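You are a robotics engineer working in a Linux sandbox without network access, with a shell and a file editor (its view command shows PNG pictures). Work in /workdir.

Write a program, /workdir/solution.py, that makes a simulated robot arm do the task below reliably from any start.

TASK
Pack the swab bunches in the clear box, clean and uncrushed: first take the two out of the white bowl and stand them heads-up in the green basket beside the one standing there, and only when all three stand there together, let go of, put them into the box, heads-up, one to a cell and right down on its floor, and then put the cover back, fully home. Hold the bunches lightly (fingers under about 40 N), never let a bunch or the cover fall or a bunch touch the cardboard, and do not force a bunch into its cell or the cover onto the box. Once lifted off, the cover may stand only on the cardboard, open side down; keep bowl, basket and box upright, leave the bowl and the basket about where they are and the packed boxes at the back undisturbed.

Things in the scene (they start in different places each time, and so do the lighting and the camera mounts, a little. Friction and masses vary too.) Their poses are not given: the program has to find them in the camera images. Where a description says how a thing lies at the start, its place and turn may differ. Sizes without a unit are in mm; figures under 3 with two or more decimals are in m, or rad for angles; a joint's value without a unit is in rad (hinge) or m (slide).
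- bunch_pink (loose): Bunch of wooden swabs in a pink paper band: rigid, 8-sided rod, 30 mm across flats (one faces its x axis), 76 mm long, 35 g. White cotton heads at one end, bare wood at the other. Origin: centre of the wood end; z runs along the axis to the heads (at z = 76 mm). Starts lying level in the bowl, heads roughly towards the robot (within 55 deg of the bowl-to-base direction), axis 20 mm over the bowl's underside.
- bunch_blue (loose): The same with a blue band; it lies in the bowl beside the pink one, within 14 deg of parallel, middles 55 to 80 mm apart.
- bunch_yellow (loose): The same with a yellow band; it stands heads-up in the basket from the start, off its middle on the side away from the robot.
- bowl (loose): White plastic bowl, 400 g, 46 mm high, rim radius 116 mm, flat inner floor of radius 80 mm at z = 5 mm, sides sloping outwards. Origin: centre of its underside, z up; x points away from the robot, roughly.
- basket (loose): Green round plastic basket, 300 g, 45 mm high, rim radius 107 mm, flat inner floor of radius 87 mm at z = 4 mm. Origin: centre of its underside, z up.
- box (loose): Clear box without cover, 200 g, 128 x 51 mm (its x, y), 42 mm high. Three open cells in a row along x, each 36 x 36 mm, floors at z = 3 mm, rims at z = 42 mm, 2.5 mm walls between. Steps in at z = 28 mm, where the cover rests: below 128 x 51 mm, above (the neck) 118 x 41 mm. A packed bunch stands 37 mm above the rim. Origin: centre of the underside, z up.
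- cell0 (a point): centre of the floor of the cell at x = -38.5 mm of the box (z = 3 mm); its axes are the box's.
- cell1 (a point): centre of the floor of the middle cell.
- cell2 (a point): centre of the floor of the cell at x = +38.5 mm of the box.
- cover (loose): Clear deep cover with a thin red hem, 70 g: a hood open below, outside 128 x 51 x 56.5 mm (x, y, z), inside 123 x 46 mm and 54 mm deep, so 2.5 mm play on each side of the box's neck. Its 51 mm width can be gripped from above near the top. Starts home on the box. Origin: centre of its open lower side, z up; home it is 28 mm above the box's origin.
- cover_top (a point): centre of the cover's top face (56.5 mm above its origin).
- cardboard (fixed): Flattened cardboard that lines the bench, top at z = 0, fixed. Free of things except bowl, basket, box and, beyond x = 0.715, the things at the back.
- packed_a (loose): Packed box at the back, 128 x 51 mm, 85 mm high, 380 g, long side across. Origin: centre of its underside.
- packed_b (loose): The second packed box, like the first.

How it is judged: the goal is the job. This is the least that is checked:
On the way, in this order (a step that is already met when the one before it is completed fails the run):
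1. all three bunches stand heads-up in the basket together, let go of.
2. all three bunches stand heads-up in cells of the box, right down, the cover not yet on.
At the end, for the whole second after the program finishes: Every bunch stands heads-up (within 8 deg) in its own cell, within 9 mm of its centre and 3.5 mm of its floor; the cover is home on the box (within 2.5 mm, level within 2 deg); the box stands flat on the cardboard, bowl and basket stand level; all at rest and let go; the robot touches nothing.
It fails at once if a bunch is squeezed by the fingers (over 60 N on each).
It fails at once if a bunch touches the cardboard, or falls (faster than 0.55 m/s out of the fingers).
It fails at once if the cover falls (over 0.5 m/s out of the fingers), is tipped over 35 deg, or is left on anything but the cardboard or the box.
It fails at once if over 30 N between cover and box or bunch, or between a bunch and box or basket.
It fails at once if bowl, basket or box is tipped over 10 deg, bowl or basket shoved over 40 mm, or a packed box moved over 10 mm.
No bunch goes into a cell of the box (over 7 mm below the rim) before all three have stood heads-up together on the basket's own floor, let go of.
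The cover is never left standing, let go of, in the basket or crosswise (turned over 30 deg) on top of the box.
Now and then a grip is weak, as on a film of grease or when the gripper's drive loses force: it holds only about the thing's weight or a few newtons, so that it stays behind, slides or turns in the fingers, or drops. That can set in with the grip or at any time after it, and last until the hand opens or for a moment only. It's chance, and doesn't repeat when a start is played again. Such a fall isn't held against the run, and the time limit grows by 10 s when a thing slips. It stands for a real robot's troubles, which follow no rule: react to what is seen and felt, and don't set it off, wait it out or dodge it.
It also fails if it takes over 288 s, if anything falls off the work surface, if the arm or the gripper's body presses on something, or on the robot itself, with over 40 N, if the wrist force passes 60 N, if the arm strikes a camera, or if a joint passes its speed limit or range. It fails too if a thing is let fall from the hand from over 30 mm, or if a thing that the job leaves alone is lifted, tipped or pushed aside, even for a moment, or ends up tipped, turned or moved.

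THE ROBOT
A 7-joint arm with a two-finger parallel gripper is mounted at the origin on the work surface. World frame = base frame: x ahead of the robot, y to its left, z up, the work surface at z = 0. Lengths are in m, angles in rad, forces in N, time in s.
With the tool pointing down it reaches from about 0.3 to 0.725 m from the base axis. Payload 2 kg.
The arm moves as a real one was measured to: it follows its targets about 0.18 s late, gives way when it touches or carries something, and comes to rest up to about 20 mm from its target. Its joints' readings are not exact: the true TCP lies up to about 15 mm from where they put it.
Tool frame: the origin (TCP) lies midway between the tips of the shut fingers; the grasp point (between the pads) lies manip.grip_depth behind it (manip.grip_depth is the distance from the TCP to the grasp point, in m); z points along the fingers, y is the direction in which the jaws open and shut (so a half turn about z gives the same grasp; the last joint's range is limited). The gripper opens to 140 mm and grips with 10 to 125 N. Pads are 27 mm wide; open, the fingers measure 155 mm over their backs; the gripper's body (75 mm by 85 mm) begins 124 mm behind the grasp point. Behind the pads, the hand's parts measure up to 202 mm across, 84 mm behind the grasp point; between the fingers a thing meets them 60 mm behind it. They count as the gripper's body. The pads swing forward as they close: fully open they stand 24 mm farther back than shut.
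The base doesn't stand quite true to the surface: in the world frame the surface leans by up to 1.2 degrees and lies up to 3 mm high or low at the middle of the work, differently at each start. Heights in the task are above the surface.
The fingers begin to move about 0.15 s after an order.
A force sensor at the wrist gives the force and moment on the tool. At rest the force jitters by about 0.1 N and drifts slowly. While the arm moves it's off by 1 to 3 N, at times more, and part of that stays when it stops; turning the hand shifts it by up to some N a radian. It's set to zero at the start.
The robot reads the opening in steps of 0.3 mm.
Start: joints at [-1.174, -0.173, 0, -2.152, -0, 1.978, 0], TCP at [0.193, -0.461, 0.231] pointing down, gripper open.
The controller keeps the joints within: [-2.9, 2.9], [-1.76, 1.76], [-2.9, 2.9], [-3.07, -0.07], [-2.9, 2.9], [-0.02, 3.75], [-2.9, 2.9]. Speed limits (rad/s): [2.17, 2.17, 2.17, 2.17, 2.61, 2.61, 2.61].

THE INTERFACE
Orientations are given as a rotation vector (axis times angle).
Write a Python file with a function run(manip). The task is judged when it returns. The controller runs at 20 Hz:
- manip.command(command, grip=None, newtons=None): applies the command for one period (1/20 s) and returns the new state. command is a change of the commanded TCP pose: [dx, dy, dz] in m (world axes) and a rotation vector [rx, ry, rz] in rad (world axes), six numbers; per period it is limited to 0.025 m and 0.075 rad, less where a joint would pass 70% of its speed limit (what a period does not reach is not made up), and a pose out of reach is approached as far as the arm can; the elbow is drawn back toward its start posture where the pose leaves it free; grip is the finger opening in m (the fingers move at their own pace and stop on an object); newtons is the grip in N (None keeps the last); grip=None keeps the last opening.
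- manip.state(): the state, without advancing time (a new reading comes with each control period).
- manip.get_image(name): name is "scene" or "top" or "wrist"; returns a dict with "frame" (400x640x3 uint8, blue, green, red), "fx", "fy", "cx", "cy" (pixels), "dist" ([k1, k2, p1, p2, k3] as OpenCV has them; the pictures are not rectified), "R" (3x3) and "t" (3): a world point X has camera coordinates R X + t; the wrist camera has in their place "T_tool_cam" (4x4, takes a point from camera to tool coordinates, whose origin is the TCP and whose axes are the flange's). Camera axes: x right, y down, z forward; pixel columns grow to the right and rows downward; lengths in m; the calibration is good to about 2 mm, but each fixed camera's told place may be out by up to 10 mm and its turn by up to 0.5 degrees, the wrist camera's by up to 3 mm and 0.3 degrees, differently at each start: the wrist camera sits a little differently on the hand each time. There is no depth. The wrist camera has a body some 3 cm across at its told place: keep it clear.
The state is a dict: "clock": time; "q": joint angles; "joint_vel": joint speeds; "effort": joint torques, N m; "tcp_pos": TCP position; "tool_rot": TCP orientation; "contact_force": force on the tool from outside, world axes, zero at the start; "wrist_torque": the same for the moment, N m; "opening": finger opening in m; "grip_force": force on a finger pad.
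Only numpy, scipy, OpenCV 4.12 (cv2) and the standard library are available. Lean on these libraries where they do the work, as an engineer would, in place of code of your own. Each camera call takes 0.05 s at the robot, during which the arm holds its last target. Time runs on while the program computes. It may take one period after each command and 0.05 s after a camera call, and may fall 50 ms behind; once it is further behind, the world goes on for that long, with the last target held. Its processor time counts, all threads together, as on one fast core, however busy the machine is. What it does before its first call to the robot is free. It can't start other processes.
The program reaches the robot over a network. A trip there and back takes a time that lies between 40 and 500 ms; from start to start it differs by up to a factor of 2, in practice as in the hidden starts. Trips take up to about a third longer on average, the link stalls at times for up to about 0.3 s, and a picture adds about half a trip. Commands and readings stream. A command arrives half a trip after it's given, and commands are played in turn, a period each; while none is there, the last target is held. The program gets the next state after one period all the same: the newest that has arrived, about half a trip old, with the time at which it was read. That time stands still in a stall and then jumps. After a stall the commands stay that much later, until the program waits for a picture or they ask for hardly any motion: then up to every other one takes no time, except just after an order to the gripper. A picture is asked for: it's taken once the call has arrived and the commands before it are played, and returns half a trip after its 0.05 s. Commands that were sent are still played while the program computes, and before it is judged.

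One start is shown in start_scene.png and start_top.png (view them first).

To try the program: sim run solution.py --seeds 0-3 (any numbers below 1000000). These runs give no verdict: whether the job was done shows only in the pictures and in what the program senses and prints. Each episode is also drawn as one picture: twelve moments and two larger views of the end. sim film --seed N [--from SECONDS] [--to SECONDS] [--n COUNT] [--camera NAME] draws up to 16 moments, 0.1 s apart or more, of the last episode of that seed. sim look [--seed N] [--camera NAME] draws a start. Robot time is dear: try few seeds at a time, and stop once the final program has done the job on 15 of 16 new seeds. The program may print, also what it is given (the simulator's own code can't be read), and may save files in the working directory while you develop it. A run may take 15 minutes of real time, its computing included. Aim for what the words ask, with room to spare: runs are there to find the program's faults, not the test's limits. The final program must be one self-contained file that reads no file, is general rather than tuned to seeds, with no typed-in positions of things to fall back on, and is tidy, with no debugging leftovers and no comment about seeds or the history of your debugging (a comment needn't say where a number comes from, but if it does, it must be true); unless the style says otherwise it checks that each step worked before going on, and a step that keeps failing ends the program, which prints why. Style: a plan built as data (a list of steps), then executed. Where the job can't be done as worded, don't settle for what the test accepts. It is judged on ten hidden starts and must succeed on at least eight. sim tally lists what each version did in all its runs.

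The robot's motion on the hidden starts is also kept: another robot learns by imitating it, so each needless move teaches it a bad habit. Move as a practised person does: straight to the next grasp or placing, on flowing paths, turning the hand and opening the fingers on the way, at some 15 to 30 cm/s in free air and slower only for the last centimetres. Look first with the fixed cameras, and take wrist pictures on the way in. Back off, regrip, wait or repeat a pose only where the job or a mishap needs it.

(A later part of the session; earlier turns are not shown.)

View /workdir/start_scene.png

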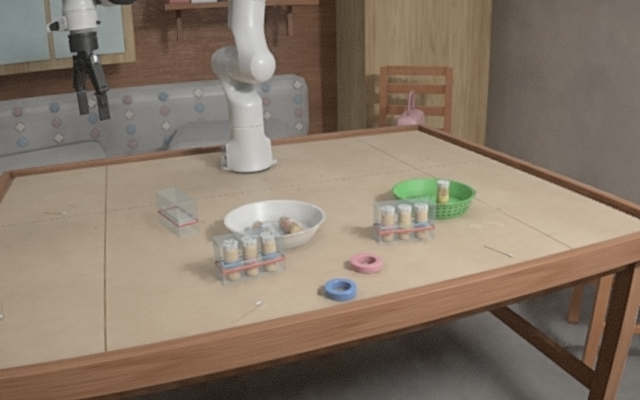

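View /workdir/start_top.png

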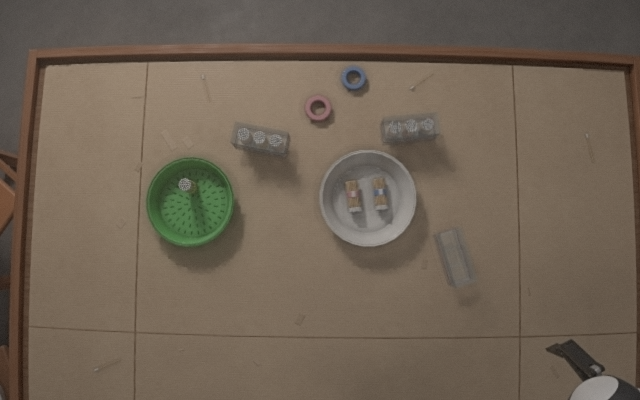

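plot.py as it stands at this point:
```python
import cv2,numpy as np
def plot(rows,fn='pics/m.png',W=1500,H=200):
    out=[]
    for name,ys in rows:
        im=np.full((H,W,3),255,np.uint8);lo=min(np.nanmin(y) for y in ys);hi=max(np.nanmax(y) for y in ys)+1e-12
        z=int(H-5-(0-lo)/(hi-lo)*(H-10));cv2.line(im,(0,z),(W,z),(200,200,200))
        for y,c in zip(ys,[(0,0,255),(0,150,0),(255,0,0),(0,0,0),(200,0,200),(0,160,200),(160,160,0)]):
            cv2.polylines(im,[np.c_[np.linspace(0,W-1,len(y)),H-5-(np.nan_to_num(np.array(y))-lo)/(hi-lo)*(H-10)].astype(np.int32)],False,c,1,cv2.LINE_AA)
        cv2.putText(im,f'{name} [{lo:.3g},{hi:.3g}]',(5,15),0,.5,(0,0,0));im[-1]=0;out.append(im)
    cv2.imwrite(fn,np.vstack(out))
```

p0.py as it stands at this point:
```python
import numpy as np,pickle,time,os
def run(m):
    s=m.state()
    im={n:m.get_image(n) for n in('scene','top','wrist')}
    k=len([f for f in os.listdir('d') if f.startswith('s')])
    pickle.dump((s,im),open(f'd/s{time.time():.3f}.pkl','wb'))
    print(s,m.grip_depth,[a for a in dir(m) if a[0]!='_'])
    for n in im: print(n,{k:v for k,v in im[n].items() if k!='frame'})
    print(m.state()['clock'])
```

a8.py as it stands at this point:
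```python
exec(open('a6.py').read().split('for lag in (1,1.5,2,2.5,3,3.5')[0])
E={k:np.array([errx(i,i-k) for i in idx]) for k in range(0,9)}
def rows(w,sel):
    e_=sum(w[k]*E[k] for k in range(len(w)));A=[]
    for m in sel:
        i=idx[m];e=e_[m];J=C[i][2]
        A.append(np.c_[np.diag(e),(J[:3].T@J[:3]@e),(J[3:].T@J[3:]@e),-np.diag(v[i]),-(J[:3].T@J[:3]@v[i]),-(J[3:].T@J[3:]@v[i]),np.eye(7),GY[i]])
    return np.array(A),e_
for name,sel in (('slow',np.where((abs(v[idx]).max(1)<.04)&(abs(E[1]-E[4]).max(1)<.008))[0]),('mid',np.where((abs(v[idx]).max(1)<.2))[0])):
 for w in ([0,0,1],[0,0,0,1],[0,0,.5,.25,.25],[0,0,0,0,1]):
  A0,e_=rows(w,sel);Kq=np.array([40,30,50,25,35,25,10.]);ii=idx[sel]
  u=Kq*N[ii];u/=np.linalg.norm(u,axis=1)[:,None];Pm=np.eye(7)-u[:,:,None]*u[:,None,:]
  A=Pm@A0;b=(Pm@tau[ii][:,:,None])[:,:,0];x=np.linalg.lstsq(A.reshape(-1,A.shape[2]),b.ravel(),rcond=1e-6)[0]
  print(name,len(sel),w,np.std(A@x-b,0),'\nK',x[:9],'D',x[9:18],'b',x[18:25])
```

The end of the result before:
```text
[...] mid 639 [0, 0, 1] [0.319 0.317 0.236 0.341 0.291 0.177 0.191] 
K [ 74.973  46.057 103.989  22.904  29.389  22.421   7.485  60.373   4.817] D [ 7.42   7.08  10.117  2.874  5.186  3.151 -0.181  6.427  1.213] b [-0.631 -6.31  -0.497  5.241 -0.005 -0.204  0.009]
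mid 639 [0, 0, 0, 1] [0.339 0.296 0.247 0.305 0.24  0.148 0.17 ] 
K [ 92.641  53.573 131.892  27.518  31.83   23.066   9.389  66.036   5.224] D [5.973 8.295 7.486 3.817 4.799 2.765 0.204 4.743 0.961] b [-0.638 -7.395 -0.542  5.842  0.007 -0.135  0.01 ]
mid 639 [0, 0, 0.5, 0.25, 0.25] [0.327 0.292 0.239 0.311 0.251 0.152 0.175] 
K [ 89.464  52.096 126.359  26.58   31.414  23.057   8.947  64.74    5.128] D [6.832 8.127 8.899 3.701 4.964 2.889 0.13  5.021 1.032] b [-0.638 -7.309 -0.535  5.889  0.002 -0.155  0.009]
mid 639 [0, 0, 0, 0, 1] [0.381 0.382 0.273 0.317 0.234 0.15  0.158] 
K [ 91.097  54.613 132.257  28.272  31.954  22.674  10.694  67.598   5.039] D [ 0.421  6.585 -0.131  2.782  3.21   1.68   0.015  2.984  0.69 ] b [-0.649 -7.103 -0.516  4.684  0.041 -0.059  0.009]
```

```bash
cd /workdir; sed -i 's/e=e_\[m\];J=C\[i\]\[2\]/e=e_[m];J=JF[i]/; s/^def rows/JF=[chain(x,.107)[2] for x in q]\ndef rows/; s/(.mid.,np.where((abs(v\[idx\]).max(1)<.2))\[0\]))/("mid",np.where((abs(v[idx]).max(1)<.2))[0]),("all",np.arange(len(idx))))/; s/\[0,0,1\],\[0,0,0,1\],\[0,0,.5,.25,.25\],\[0,0,0,0,1\]/[0,0,1],[0,0,.5,.5],[0,0,0,1],[0,0,0,.5,.5]/' a8.py; timeout 600 python3 a8.py
```

```text
slow 155 [0, 0, 1] [0.131 0.142 0.091 0.149 0.069 0.046 0.044] 
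K [ 41.197  31.992  56.223  27.229  34.113  23.994   9.928 329.675  15.269] D [-0.19   4.322 -0.913  4.457  1.447  0.84   0.415 33.618  3.231] b [-0.915 -6.543 -0.453  2.694  0.21  -0.073  0.005]
slow 155 [0, 0, 0.5, 0.5] [0.129 0.138 0.09  0.147 0.067 0.044 0.042] 
K [ 38.686  31.662  54.118  26.937  34.126  24.061   9.883 335.479  15.364] D [-0.29   4.189 -1.048  4.298  1.529  0.958  0.377 33.942  3.298] b [-0.913 -6.894 -0.455  2.896  0.212 -0.072  0.005]
slow 155 [0, 0, 0, 1] [0.129 0.135 0.089 0.147 0.066 0.043 0.041] 
K [ 36.238  31.372  52.135  26.644  34.147  24.133   9.849 340.289  15.412] D [-0.417  4.052 -1.22   4.122  1.607  1.065  0.333 34.208  3.356] b [-0.911 -7.263 -0.457  3.111  0.214 -0.069  0.006]
slow 155 [0, 0, 0, 0.5, 0.5] [0.129 0.134 0.089 0.147 0.066 0.043 0.041] 
K [ 35.362  31.285  51.37   26.542  34.151  24.183   9.837 342.305  15.431] D [-0.485  4.017 -1.319  4.065  1.657  1.151  0.32  34.3    3.369] b [-0.91  -7.436 -0.459  3.222  0.215 -0.068  0.006]
mid 639 [0, 0, 1] [0.301 0.318 0.213 0.296 0.259 0.178 0.191] 
K [ 19.074  34.04   38.861  21.703  33.562  25.575   7.688 160.932   4.676] D [ 1.618  5.699  2.013  2.968  4.781  3.576 -0.364 16.839  1.416] b [-0.756  2.127 -0.279 -1.796 -0.109  0.066  0.007]
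mid 639 [0, 0, 0.5, 0.5] [0.307 0.291 0.217 0.264 0.225 0.156 0.182] 
K [ 22.819  37.217  46.063  24.303  35.16   26.139   8.501 176.465   5.292] D [ 1.489  6.664  1.522  3.694  4.554  3.366 -0.189 15.695  1.41 ] b [-0.768  1.527 -0.296 -1.35  -0.113  0.082  0.007]
mid 639 [0, 0, 0, 1] [0.323 0.285 0.229 0.241 0.201 0.141 0.174] 
K [ 22.983  39.254  48.106  26.192  36.044  26.221   9.169 194.425   5.95 ] D [ 0.231  7.104 -0.458  4.016  4.027  2.951 -0.12  14.752  1.394] b [-0.782  1.16  -0.302 -1.236 -0.113  0.094  0.008]
mid 639 [0, 0, 0, 0.5, 0.5] [0.339 0.305 0.242 0.236 0.192 0.135 0.167] 
K [ 18.328  39.685  42.705  26.836  36.373  26.099   9.736 215.407   6.381] D [-1.896  6.781 -3.37   3.745  3.216  2.346 -0.179 13.777  1.33 ] b [-0.799  0.992 -0.295 -1.455 -0.106  0.104  0.007]
all 978 [0, 0, 1] [0.396 0.562 0.265 0.407 0.382 0.357 0.239] 
K [  9.53   18.605  19.348   8.725  30.055  17.958   8.206 211.222  -4.089] D [-0.822  3.314 -3.033  2.242  4.192  2.255  0.913 33.208 -0.385] b [-0.82  -3.65  -0.235  1.671  0.026  0.009 -0.029]
all 978 [0, 0, 0.5, 0.5] [0.409 0.555 0.277 0.408 0.369 0.353 0.233] 
K [ 12.751  20.114  27.826   9.31   31.995  19.117   9.108 224.473  -4.961] D [-0.487  3.333 -3.158  2.335  3.815  2.031  0.895 30.36  -0.451] b [-0.836 -3.878 -0.235  1.823  0.026  0.057 -0.031]
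all 978 [0, 0, 0, 1] [0.434 0.555 0.297 0.418 0.36  0.351 0.228] 
K [ 14.772  21.335  34.946   9.731  33.332  19.896   9.816 232.975  -5.683] D [-0.522  3.176 -3.856  2.331  3.261  1.696  0.804 26.468 -0.46 ] b [-0.848 -4.016 -0.234  1.894  0.031  0.103 -0.032]
all 978 [0, 0, 0, 0.5, 0.5] [0.459 0.566 0.316 0.436 0.357 0.352 0.225] 
K [ 14.531  22.034  39.044   9.782  34.007  20.258  10.24  236.276  -6.149] D [-1.033  2.797 -4.946  2.152  2.541  1.26   0.631 21.663 -0.396] b [-0.854 -3.995 -0.232  1.78   0.039  0.14  -0.032]
```

```bash
cd /workdir; cat > a9.py <<'E'
exec(open('a8.py').read().split('for name,sel')[0])
from plot import plot
x0=np.array([40,30,50,25,35,25,10,400,15,4,6,5,5,3,2,1,37,2.])
sel=np.arange(len(idx));ii=idx
u=x0[:7]*N[ii];u/=np.linalg.norm(u,axis=1)[:,None];Pm=np.eye(7)-u[:,:,None]*u[:,None,:]
A0,_=rows([0],sel);Dv=A0[:,:,9:18]@x0[9:]
KE=np.stack([rows(np.eye(9)[k],sel)[0][:,:,:9]@x0[:9] for k in range(9)],2)
A=np.concatenate([KE[:,:,1:]-KE[:,:,:1],A0[:,:,18:]],2);b=tau[ii]-Dv-KE[:,:,0]
x=np.linalg.lstsq((Pm@A).reshape(-1,A.shape[2]),(Pm@b[:,:,None]).ravel(),rcond=1e-6)[0]
r=b-A@x;print(x[:15],(Pm@r[:,:,None]).std(0).ravel())
K=np.array([np.diag(x0[:7])+JF[i].T@np.diag([400]*3+[15]*3)@JF[i] for i in ii])
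dq=np.linalg.solve(K,r[:,:,None])[:,:,0];dx=np.array([C[i][2]@d for i,d in zip(ii,dq)])
net=tau[ii]-A0[:,:,18:]@x[8:]
plot([('dx',dx[:,:3].T),('dr',dx[:,3:].T),('r',(Pm@r[:,:,None])[:,:,0].T),('v',v[ii].T),('net123',net.T[:4]),('net567',net.T[4:])],H=230)
E
timeout 600 python3 a9.py
```

View /workdir/pics/m.png

```text
[  3.559  -4.485   3.596   0.665  -7.503  14.868 -12.831   4.209  -0.657  -2.104  -0.361   1.636  -0.428   0.25   -0.167] [1.115 1.24  0.744 0.628 0.491 0.524 0.723]
```

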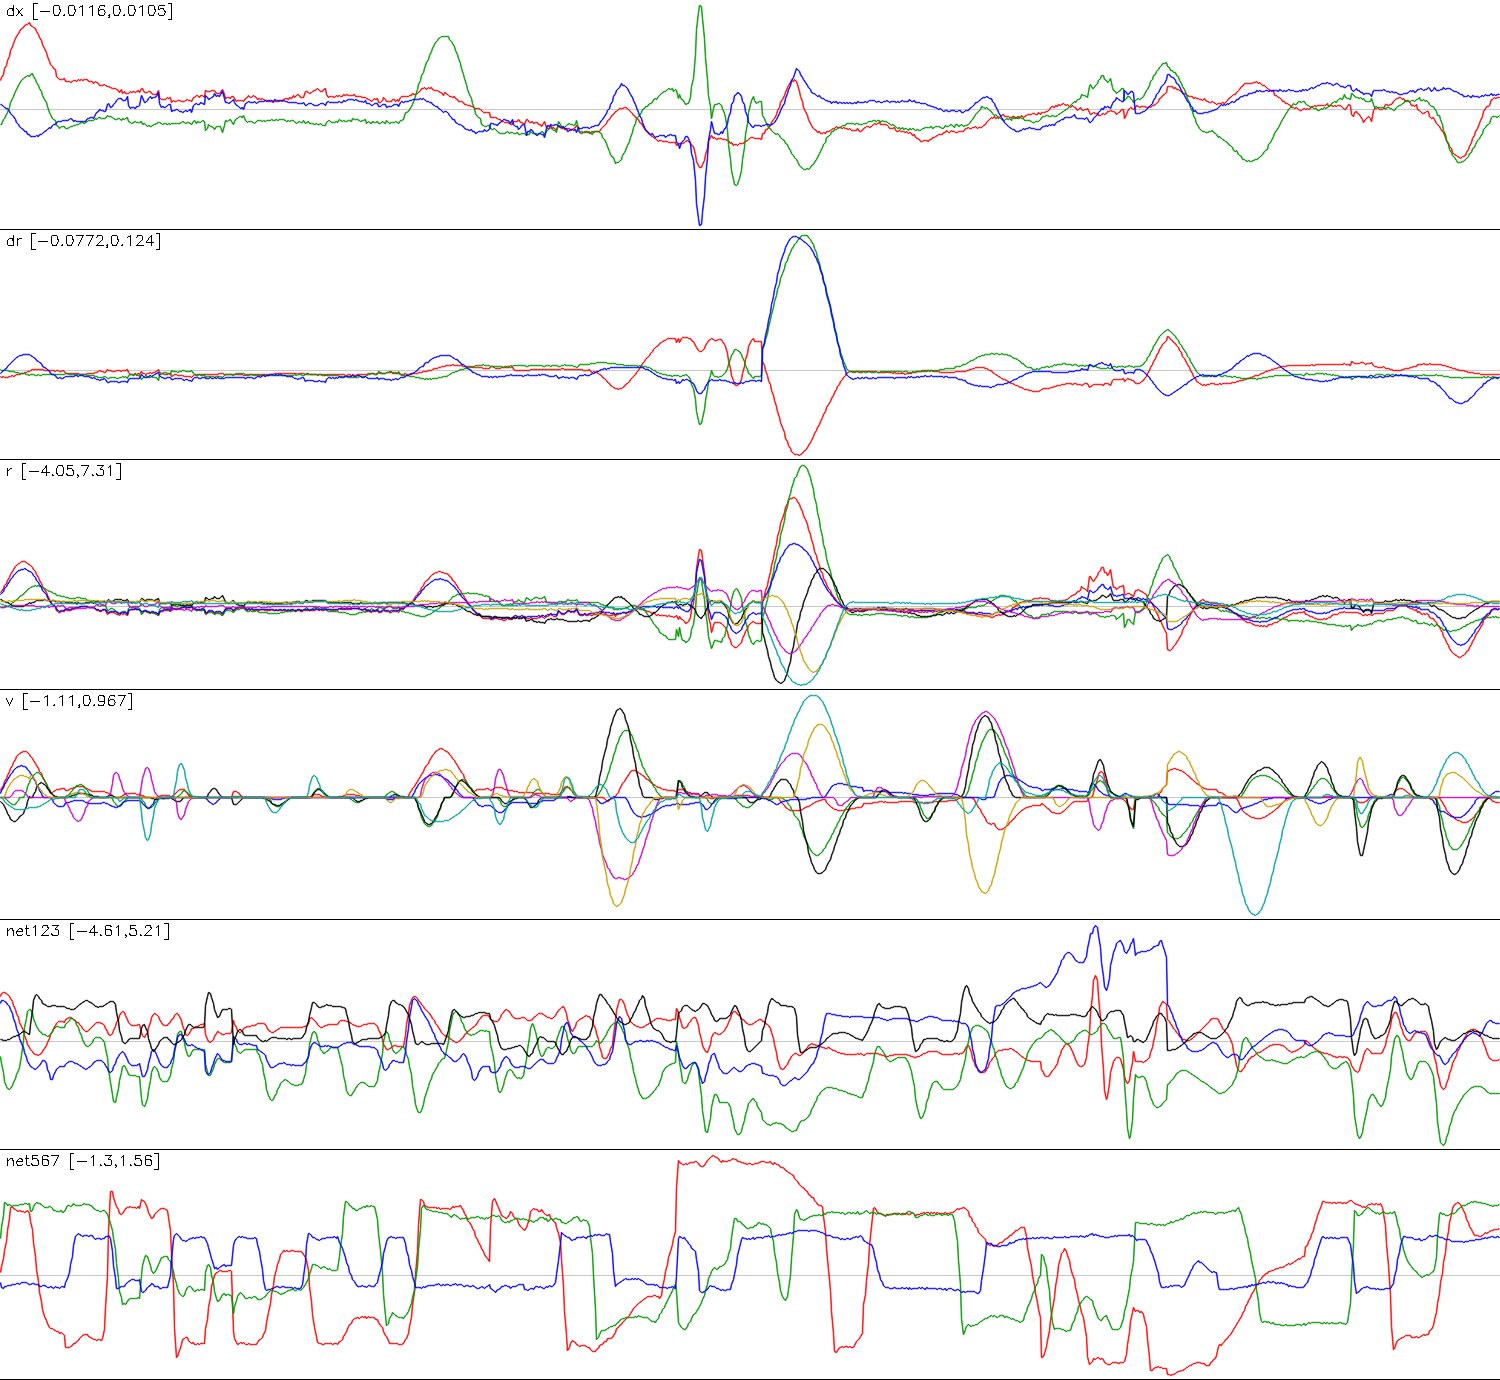

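```bash
cd /workdir; cat > a10.py <<'E'
exec(open('a8.py').read().split('for name,sel')[0])
from plot import plot
x0=np.array([40,30,50,25,35,25,10,400,15,4,6,5,5,3,2,1,37,2.])
sel=np.where((abs(v[idx]).max(1)<.07)&(abs(E[1]-E[4]).max(1)<.012))[0];ii=idx[sel]
A0,e=rows([0,0,0,1],sel);net=A0[:,:,:18]@x0
for j in range(7):
    for sg in(-1,1):
        k=sg*v[ii,j]>.006;print(j+1,sg,k.sum(),np.percentile(net[k,j],[10,30,50,70,90]) if k.any() else '')
# friction from effort alone
acc=np.gradient(v,axis=0)/.05
for j in range(7):
    k=(abs(v[:,j])>.008)&(abs(acc).max(1)<1.);A=np.c_[np.sign(v[k,j]),v[k,j],acc[k],np.ones(k.sum()),GY[k,j]]
    x=np.linalg.lstsq(A,tau[k,j],rcond=1e-5)[0];print(j+1,k.sum(),x[:10],np.std(A@x-tau[k,j]))
plot([(str(j+1),[net[:,j],np.sign(v[ii,j])*(abs(v[ii,j])>.006)*.2]) for j in range(7)],H=150)
E
timeout 600 python3 a10.py
```

```text
1 -1 52 [-0.099  0.176  0.461  0.532  0.628]
1 1 73 [-0.029  0.107  0.359  0.585  0.783]
2 -1 36 [-1.768 -1.665 -1.586 -1.417 -0.979]
2 1 63 [-0.545 -0.291 -0.175 -0.043  0.39 ]
3 -1 61 [0.05  0.238 0.495 0.61  0.72 ]
3 1 44 [-0.2   -0.113 -0.038  0.02   0.289]
4 -1 60 [-0.31  -0.168 -0.067  0.026  0.368]
4 1 61 [1.109 1.375 1.496 1.566 1.759]
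5 -1 15 [-1.005 -0.944 -0.836  0.14   0.203]
5 1 37 [0.202 0.275 0.759 0.883 1.015]
6 -1 19 [-1.069 -0.841 -0.806 -0.798 -0.763]
6 1 52 [0.24  0.646 0.676 0.868 0.934]
7 -1 45 [-0.338 -0.325 -0.301 -0.296 -0.287]
7 1 45 [0.136 0.305 0.317 0.322 0.369]
1 631 [ 0.847 -0.811  1.444 -0.072  1.089  0.142 -0.135  0.006 -0.022 -0.538] 0.21179159029628006
2 508 [ 1.073 -0.058  0.083  2.309 -0.033 -1.228  0.049 -0.304 -0.035 14.524] 0.19437710945012948
3 586 [ 1.03  -2.277  1.303  0.024  1.164  0.022 -0.124 -0.031 -0.083 -0.24 ] 0.12833472053837575
4 488 [ 0.73   0.12  -0.008 -1.079  0.024  1.108  0.014  0.144 -0.029  1.334] 0.1049275755346494
5 328 [ 0.892 -0.086  0.007 -0.016  0.004  0.025  0.073  0.012 -0.007  0.01 ] 0.017357076696280234
6 397 [ 0.712 -0.077 -0.025 -0.099  0.006  0.135  0.042  0.079 -0.02   0.053] 0.029848259306967512
7 470 [ 0.323 -0.048  0.008  0.016 -0.021 -0.007  0.005  0.003  0.03   0.001] 0.015077923359084639
```

```bash
cd /workdir; rm d/s*.pkl; cat > p0.py <<'E'
import numpy as np,pickle,time,os
def run(m):
    s=m.state()
    im={n:m.get_image(n) for n in('scene','top','wrist')}
    k=int(im['top']['frame'].sum())
    pickle.dump((s,im),open(f'd/t{k}.pkl','wb'))
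    print('ID',k,m.state()['clock'],s['q'].round(4))
E
timeout 900 sim run p0.py --seeds 0-23 > o.txt; python3 - <<'E'
import re,os
t=open('/workdir/o.txt').read()
for s,k,r in re.findall(r'seed (\d+): ran.*?ID (\d+)([^\n]*)',t,re.S): os.rename(f'/workdir/d/t{k}.pkl',f'/workdir/d/s{int(s):02d}.pkl');print(s,r)
import pickle,glob,cv2,numpy as np
D=[pickle.load(open(f,'rb'))[1] for f in sorted(glob.glob('/workdir/d/s*.pkl'))]
f=[d['top']['frame'][90:330,110:510] for d in D];cv2.imwrite('/workdir/pics/m.png',np.vstack([np.hstack(f[i:i+4]) for i in range(0,24,4)]))
f=[d['scene']['frame'][130:330,110:510] for d in D];cv2.imwrite('/workdir/pics/m2.png',np.vstack([np.hstack(f[i:i+4]) for i in range(0,24,4)]))
E
```

View /workdir/pics/m.png

View /workdir/pics/m2.png

```text
0  0.4333 [-1.1740e+00 -1.7320e-01  1.0000e-04 -2.1560e+00 -0.0000e+00  1.9782e+00
1  0.4583 [-1.174  -0.1731  0.     -2.156   0.      1.9783 -0.    ]
2  0.625 [-1.1739 -0.1731  0.     -2.156  -0.      1.9783  0.    ]
3  0.6 [-1.1739e+00 -1.7320e-01 -0.0000e+00 -2.1560e+00  1.0000e-04  1.9783e+00
4  0.5417 [-1.1740e+00 -1.7320e-01  0.0000e+00 -2.1560e+00  0.0000e+00  1.9783e+00
5  0.45 [-1.1740e+00 -1.7320e-01  0.0000e+00 -2.1560e+00  0.0000e+00  1.9782e+00
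6  0.5917 [-1.174  -0.1732  0.     -2.156  -0.      1.9783 -0.    ]
7  0.5333 [-1.1739 -0.1731  0.     -2.156   0.      1.9783 -0.    ]
8  0.55 [-1.1740e+00 -1.7320e-01 -1.0000e-04 -2.1560e+00  0.0000e+00  1.9783e+00
9  0.4333 [-1.1740e+00 -1.7320e-01  1.0000e-04 -2.1559e+00 -0.0000e+00  1.9783e+00
10  0.5583 [-1.174  -0.1731  0.     -2.1559  0.      1.9783 -0.    ]
11  0.575 [-1.1739 -0.1732 -0.     -2.1561  0.      1.9783 -0.    ]
12  0.6667 [-1.1739e+00 -1.7320e-01 -0.0000e+00 -2.1561e+00  0.0000e+00  1.9783e+00
13  0.6583 [-1.174  -0.1732  0.     -2.156   0.      1.9783 -0.    ]
14  0.4667 [-1.1740e+00 -1.7320e-01 -1.0000e-04 -2.1560e+00  1.0000e-04  1.9783e+00
15  0.6417 [-1.174  -0.1731 -0.     -2.156  -0.      1.9783  0.    ]
16  0.525 [-1.174  -0.1732  0.     -2.1561  0.      1.9783  0.    ]
17  0.4833 [-1.174  -0.1731 -0.     -2.1559  0.      1.9784  0.    ]
18  0.6667 [-1.1739 -0.1732 -0.     -2.1561 -0.      1.9783  0.    ]
19  0.6583 [-1.174  -0.1732 -0.     -2.156   0.      1.9783  0.    ]
20  0.5917 [-1.174  -0.1732  0.     -2.1561 -0.      1.9783 -0.    ]
21  0.5667 [-1.174  -0.1732  0.     -2.156   0.      1.9783  0.    ]
22  0.5083 [-1.174  -0.1731  0.     -2.156  -0.      1.9783  0.    ]
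23  0.6583 [-1.174  -0.1732 -0.     -2.1561  0.      1.9783  0.    ]
```

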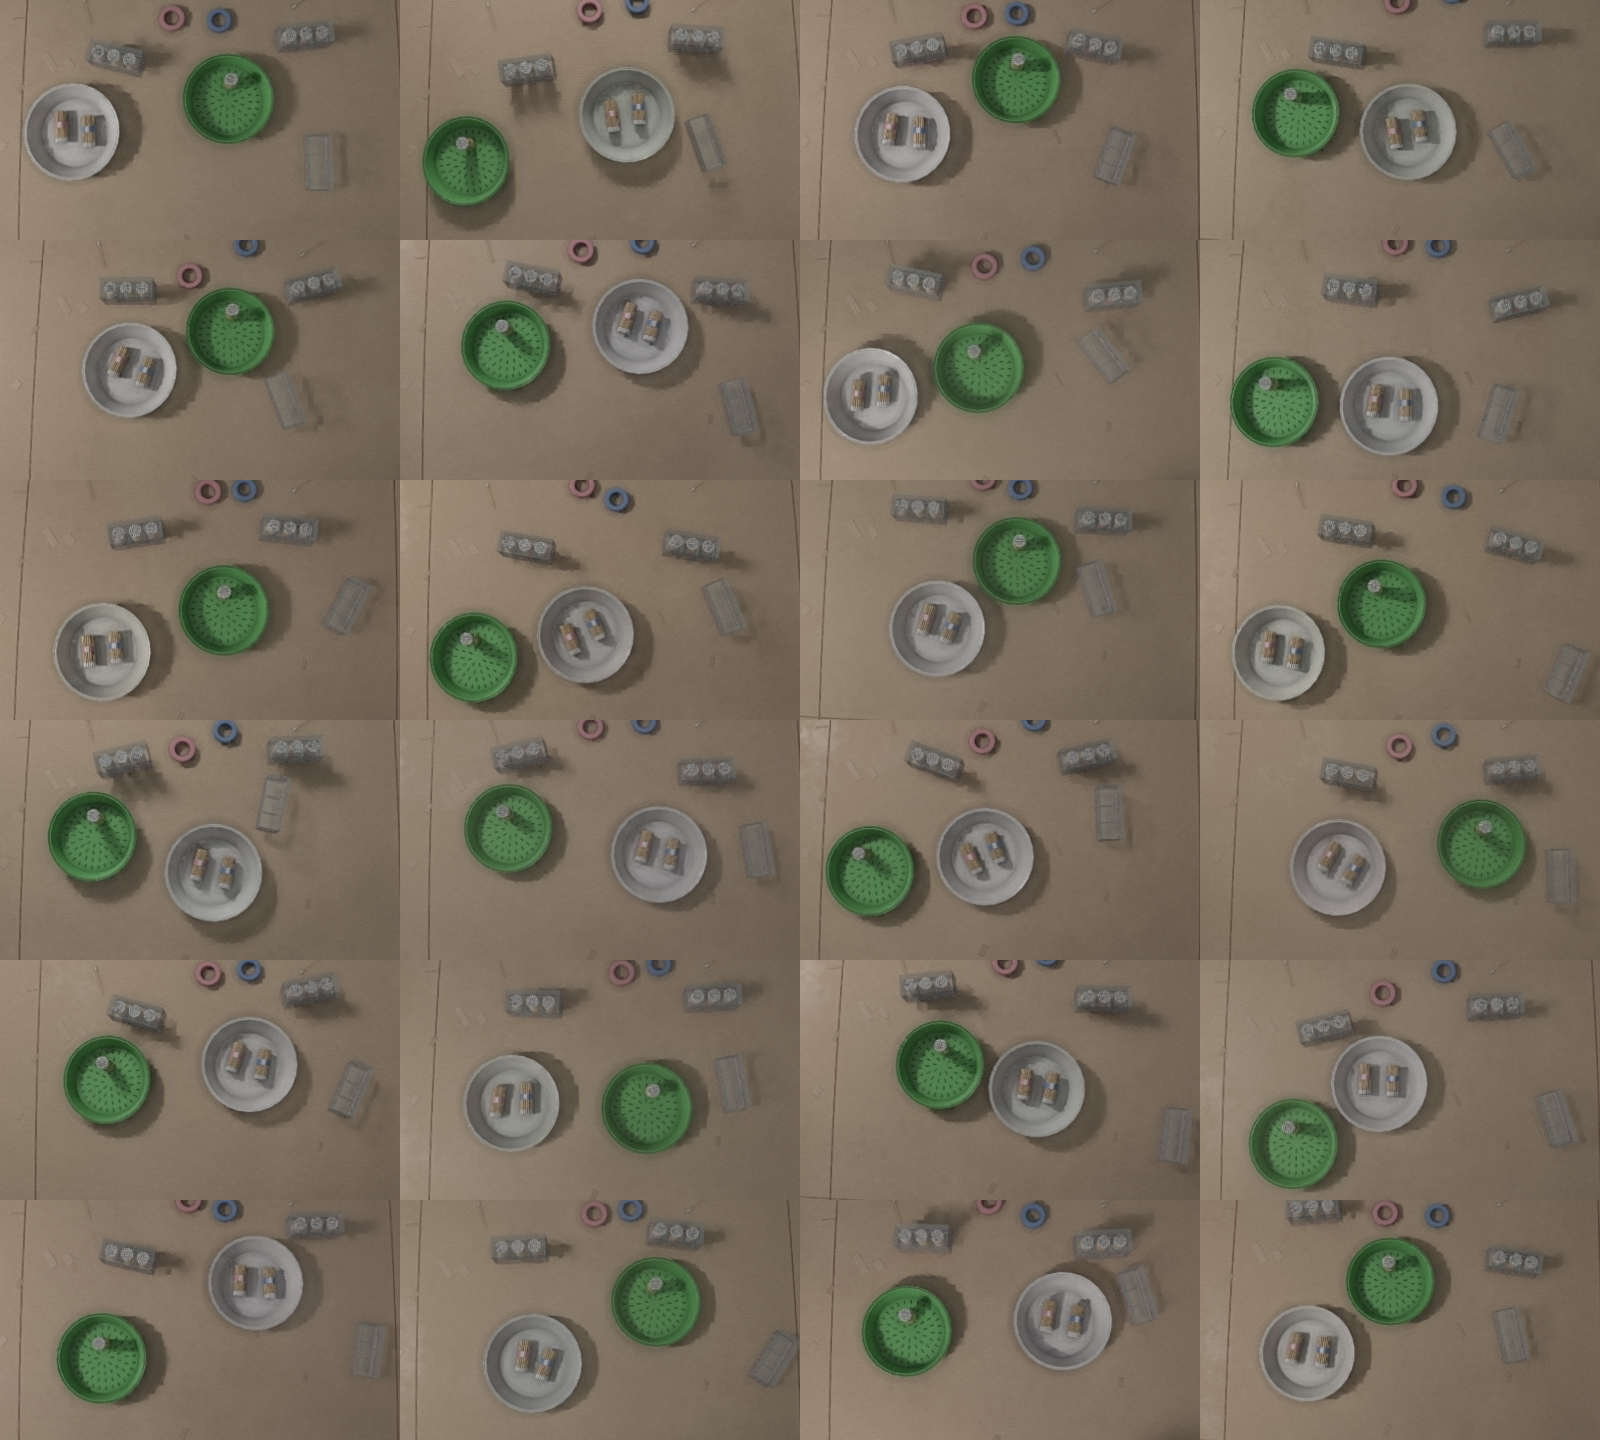

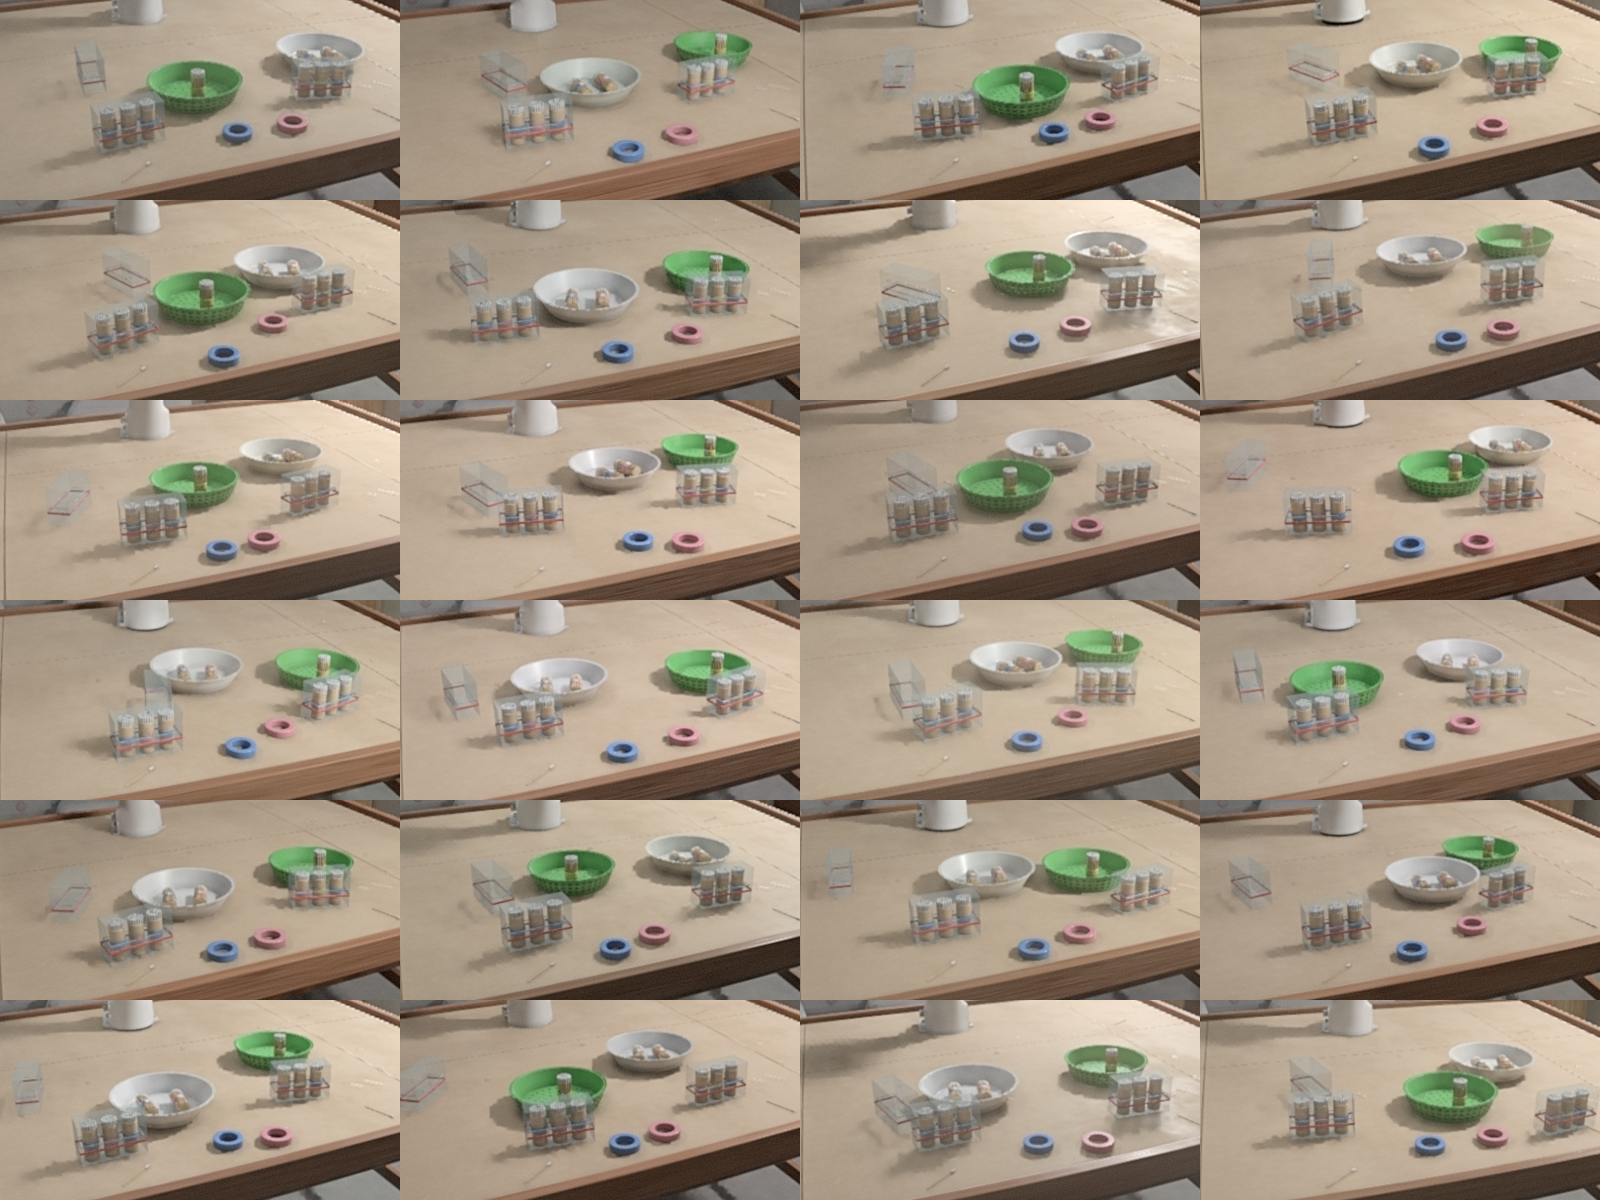

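```bash
cd /workdir; cat > v1.py <<'E'
import pickle,glob,cv2,numpy as np
D=[pickle.load(open(f,'rb'))[1] for f in sorted(glob.glob('/workdir/d/s*.pkl'))]
def ch(f):
    L=np.log(cv2.GaussianBlur(f.astype(np.float32),(0,0),.8)+4);a=L[...,0]-L[...,2];b=L[...,1]-(L[...,0]+L[...,2])/2
    return a,b
rows=[]
for k in (1,6,22):
    f=D[k]['top']['frame'];a,b=ch(f);print(np.median(a[100:330]),np.median(b[100:330]),np.median(f[100:330],(0,1)))
    g=lambda x,s:cv2.cvtColor(np.clip(128+(x-np.median(x[100:330]))*s,0,255).astype(np.uint8),8)
    rows.append(cv2.resize(np.hstack([g(a,300)[90:330,110:510],g(b,600)[90:330,110:510]]),None,fx=2,fy=2))
cv2.imwrite('pics/m.png',np.vstack(rows))
log,ims=pickle.load(open('d/p1.pkl','rb'));rows=[]
for f in (ims[4][1]['frame'][100:340,150:550],ims[24][1]['frame'][20:260,240:640],pickle.load(open('d/p2.pkl','rb'))[1][0][0]['frame'][100:340,150:550]):
    a,b=ch(f);rows.append(cv2.resize(np.hstack([g(a,300),g(b,600)]),None,fx=2,fy=2))
cv2.imwrite('pics/m2.png',np.vstack(rows))
f=[d['wrist']['frame'][215:285,220:260] for d in D[:12]]+[d['wrist']['frame'][215:285,445:485] for d in D[:12]]
cv2.imwrite('pics/m3.png',cv2.resize(np.vstack([np.hstack(f[:12]),np.hstack(f[12:])]),None,fx=3,fy=3,interpolation=0))
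E
python3 v1.py
```

View /workdir/pics/m.png

View /workdir/pics/m2.png

View /workdir/pics/m3.png

```text
-0.2779715 0.022095203 [ 93. 111. 124.]
-0.26690006 0.02044487 [ 93. 109. 121.]
-0.27477598 0.011973858 [ 93. 109. 122.]
```

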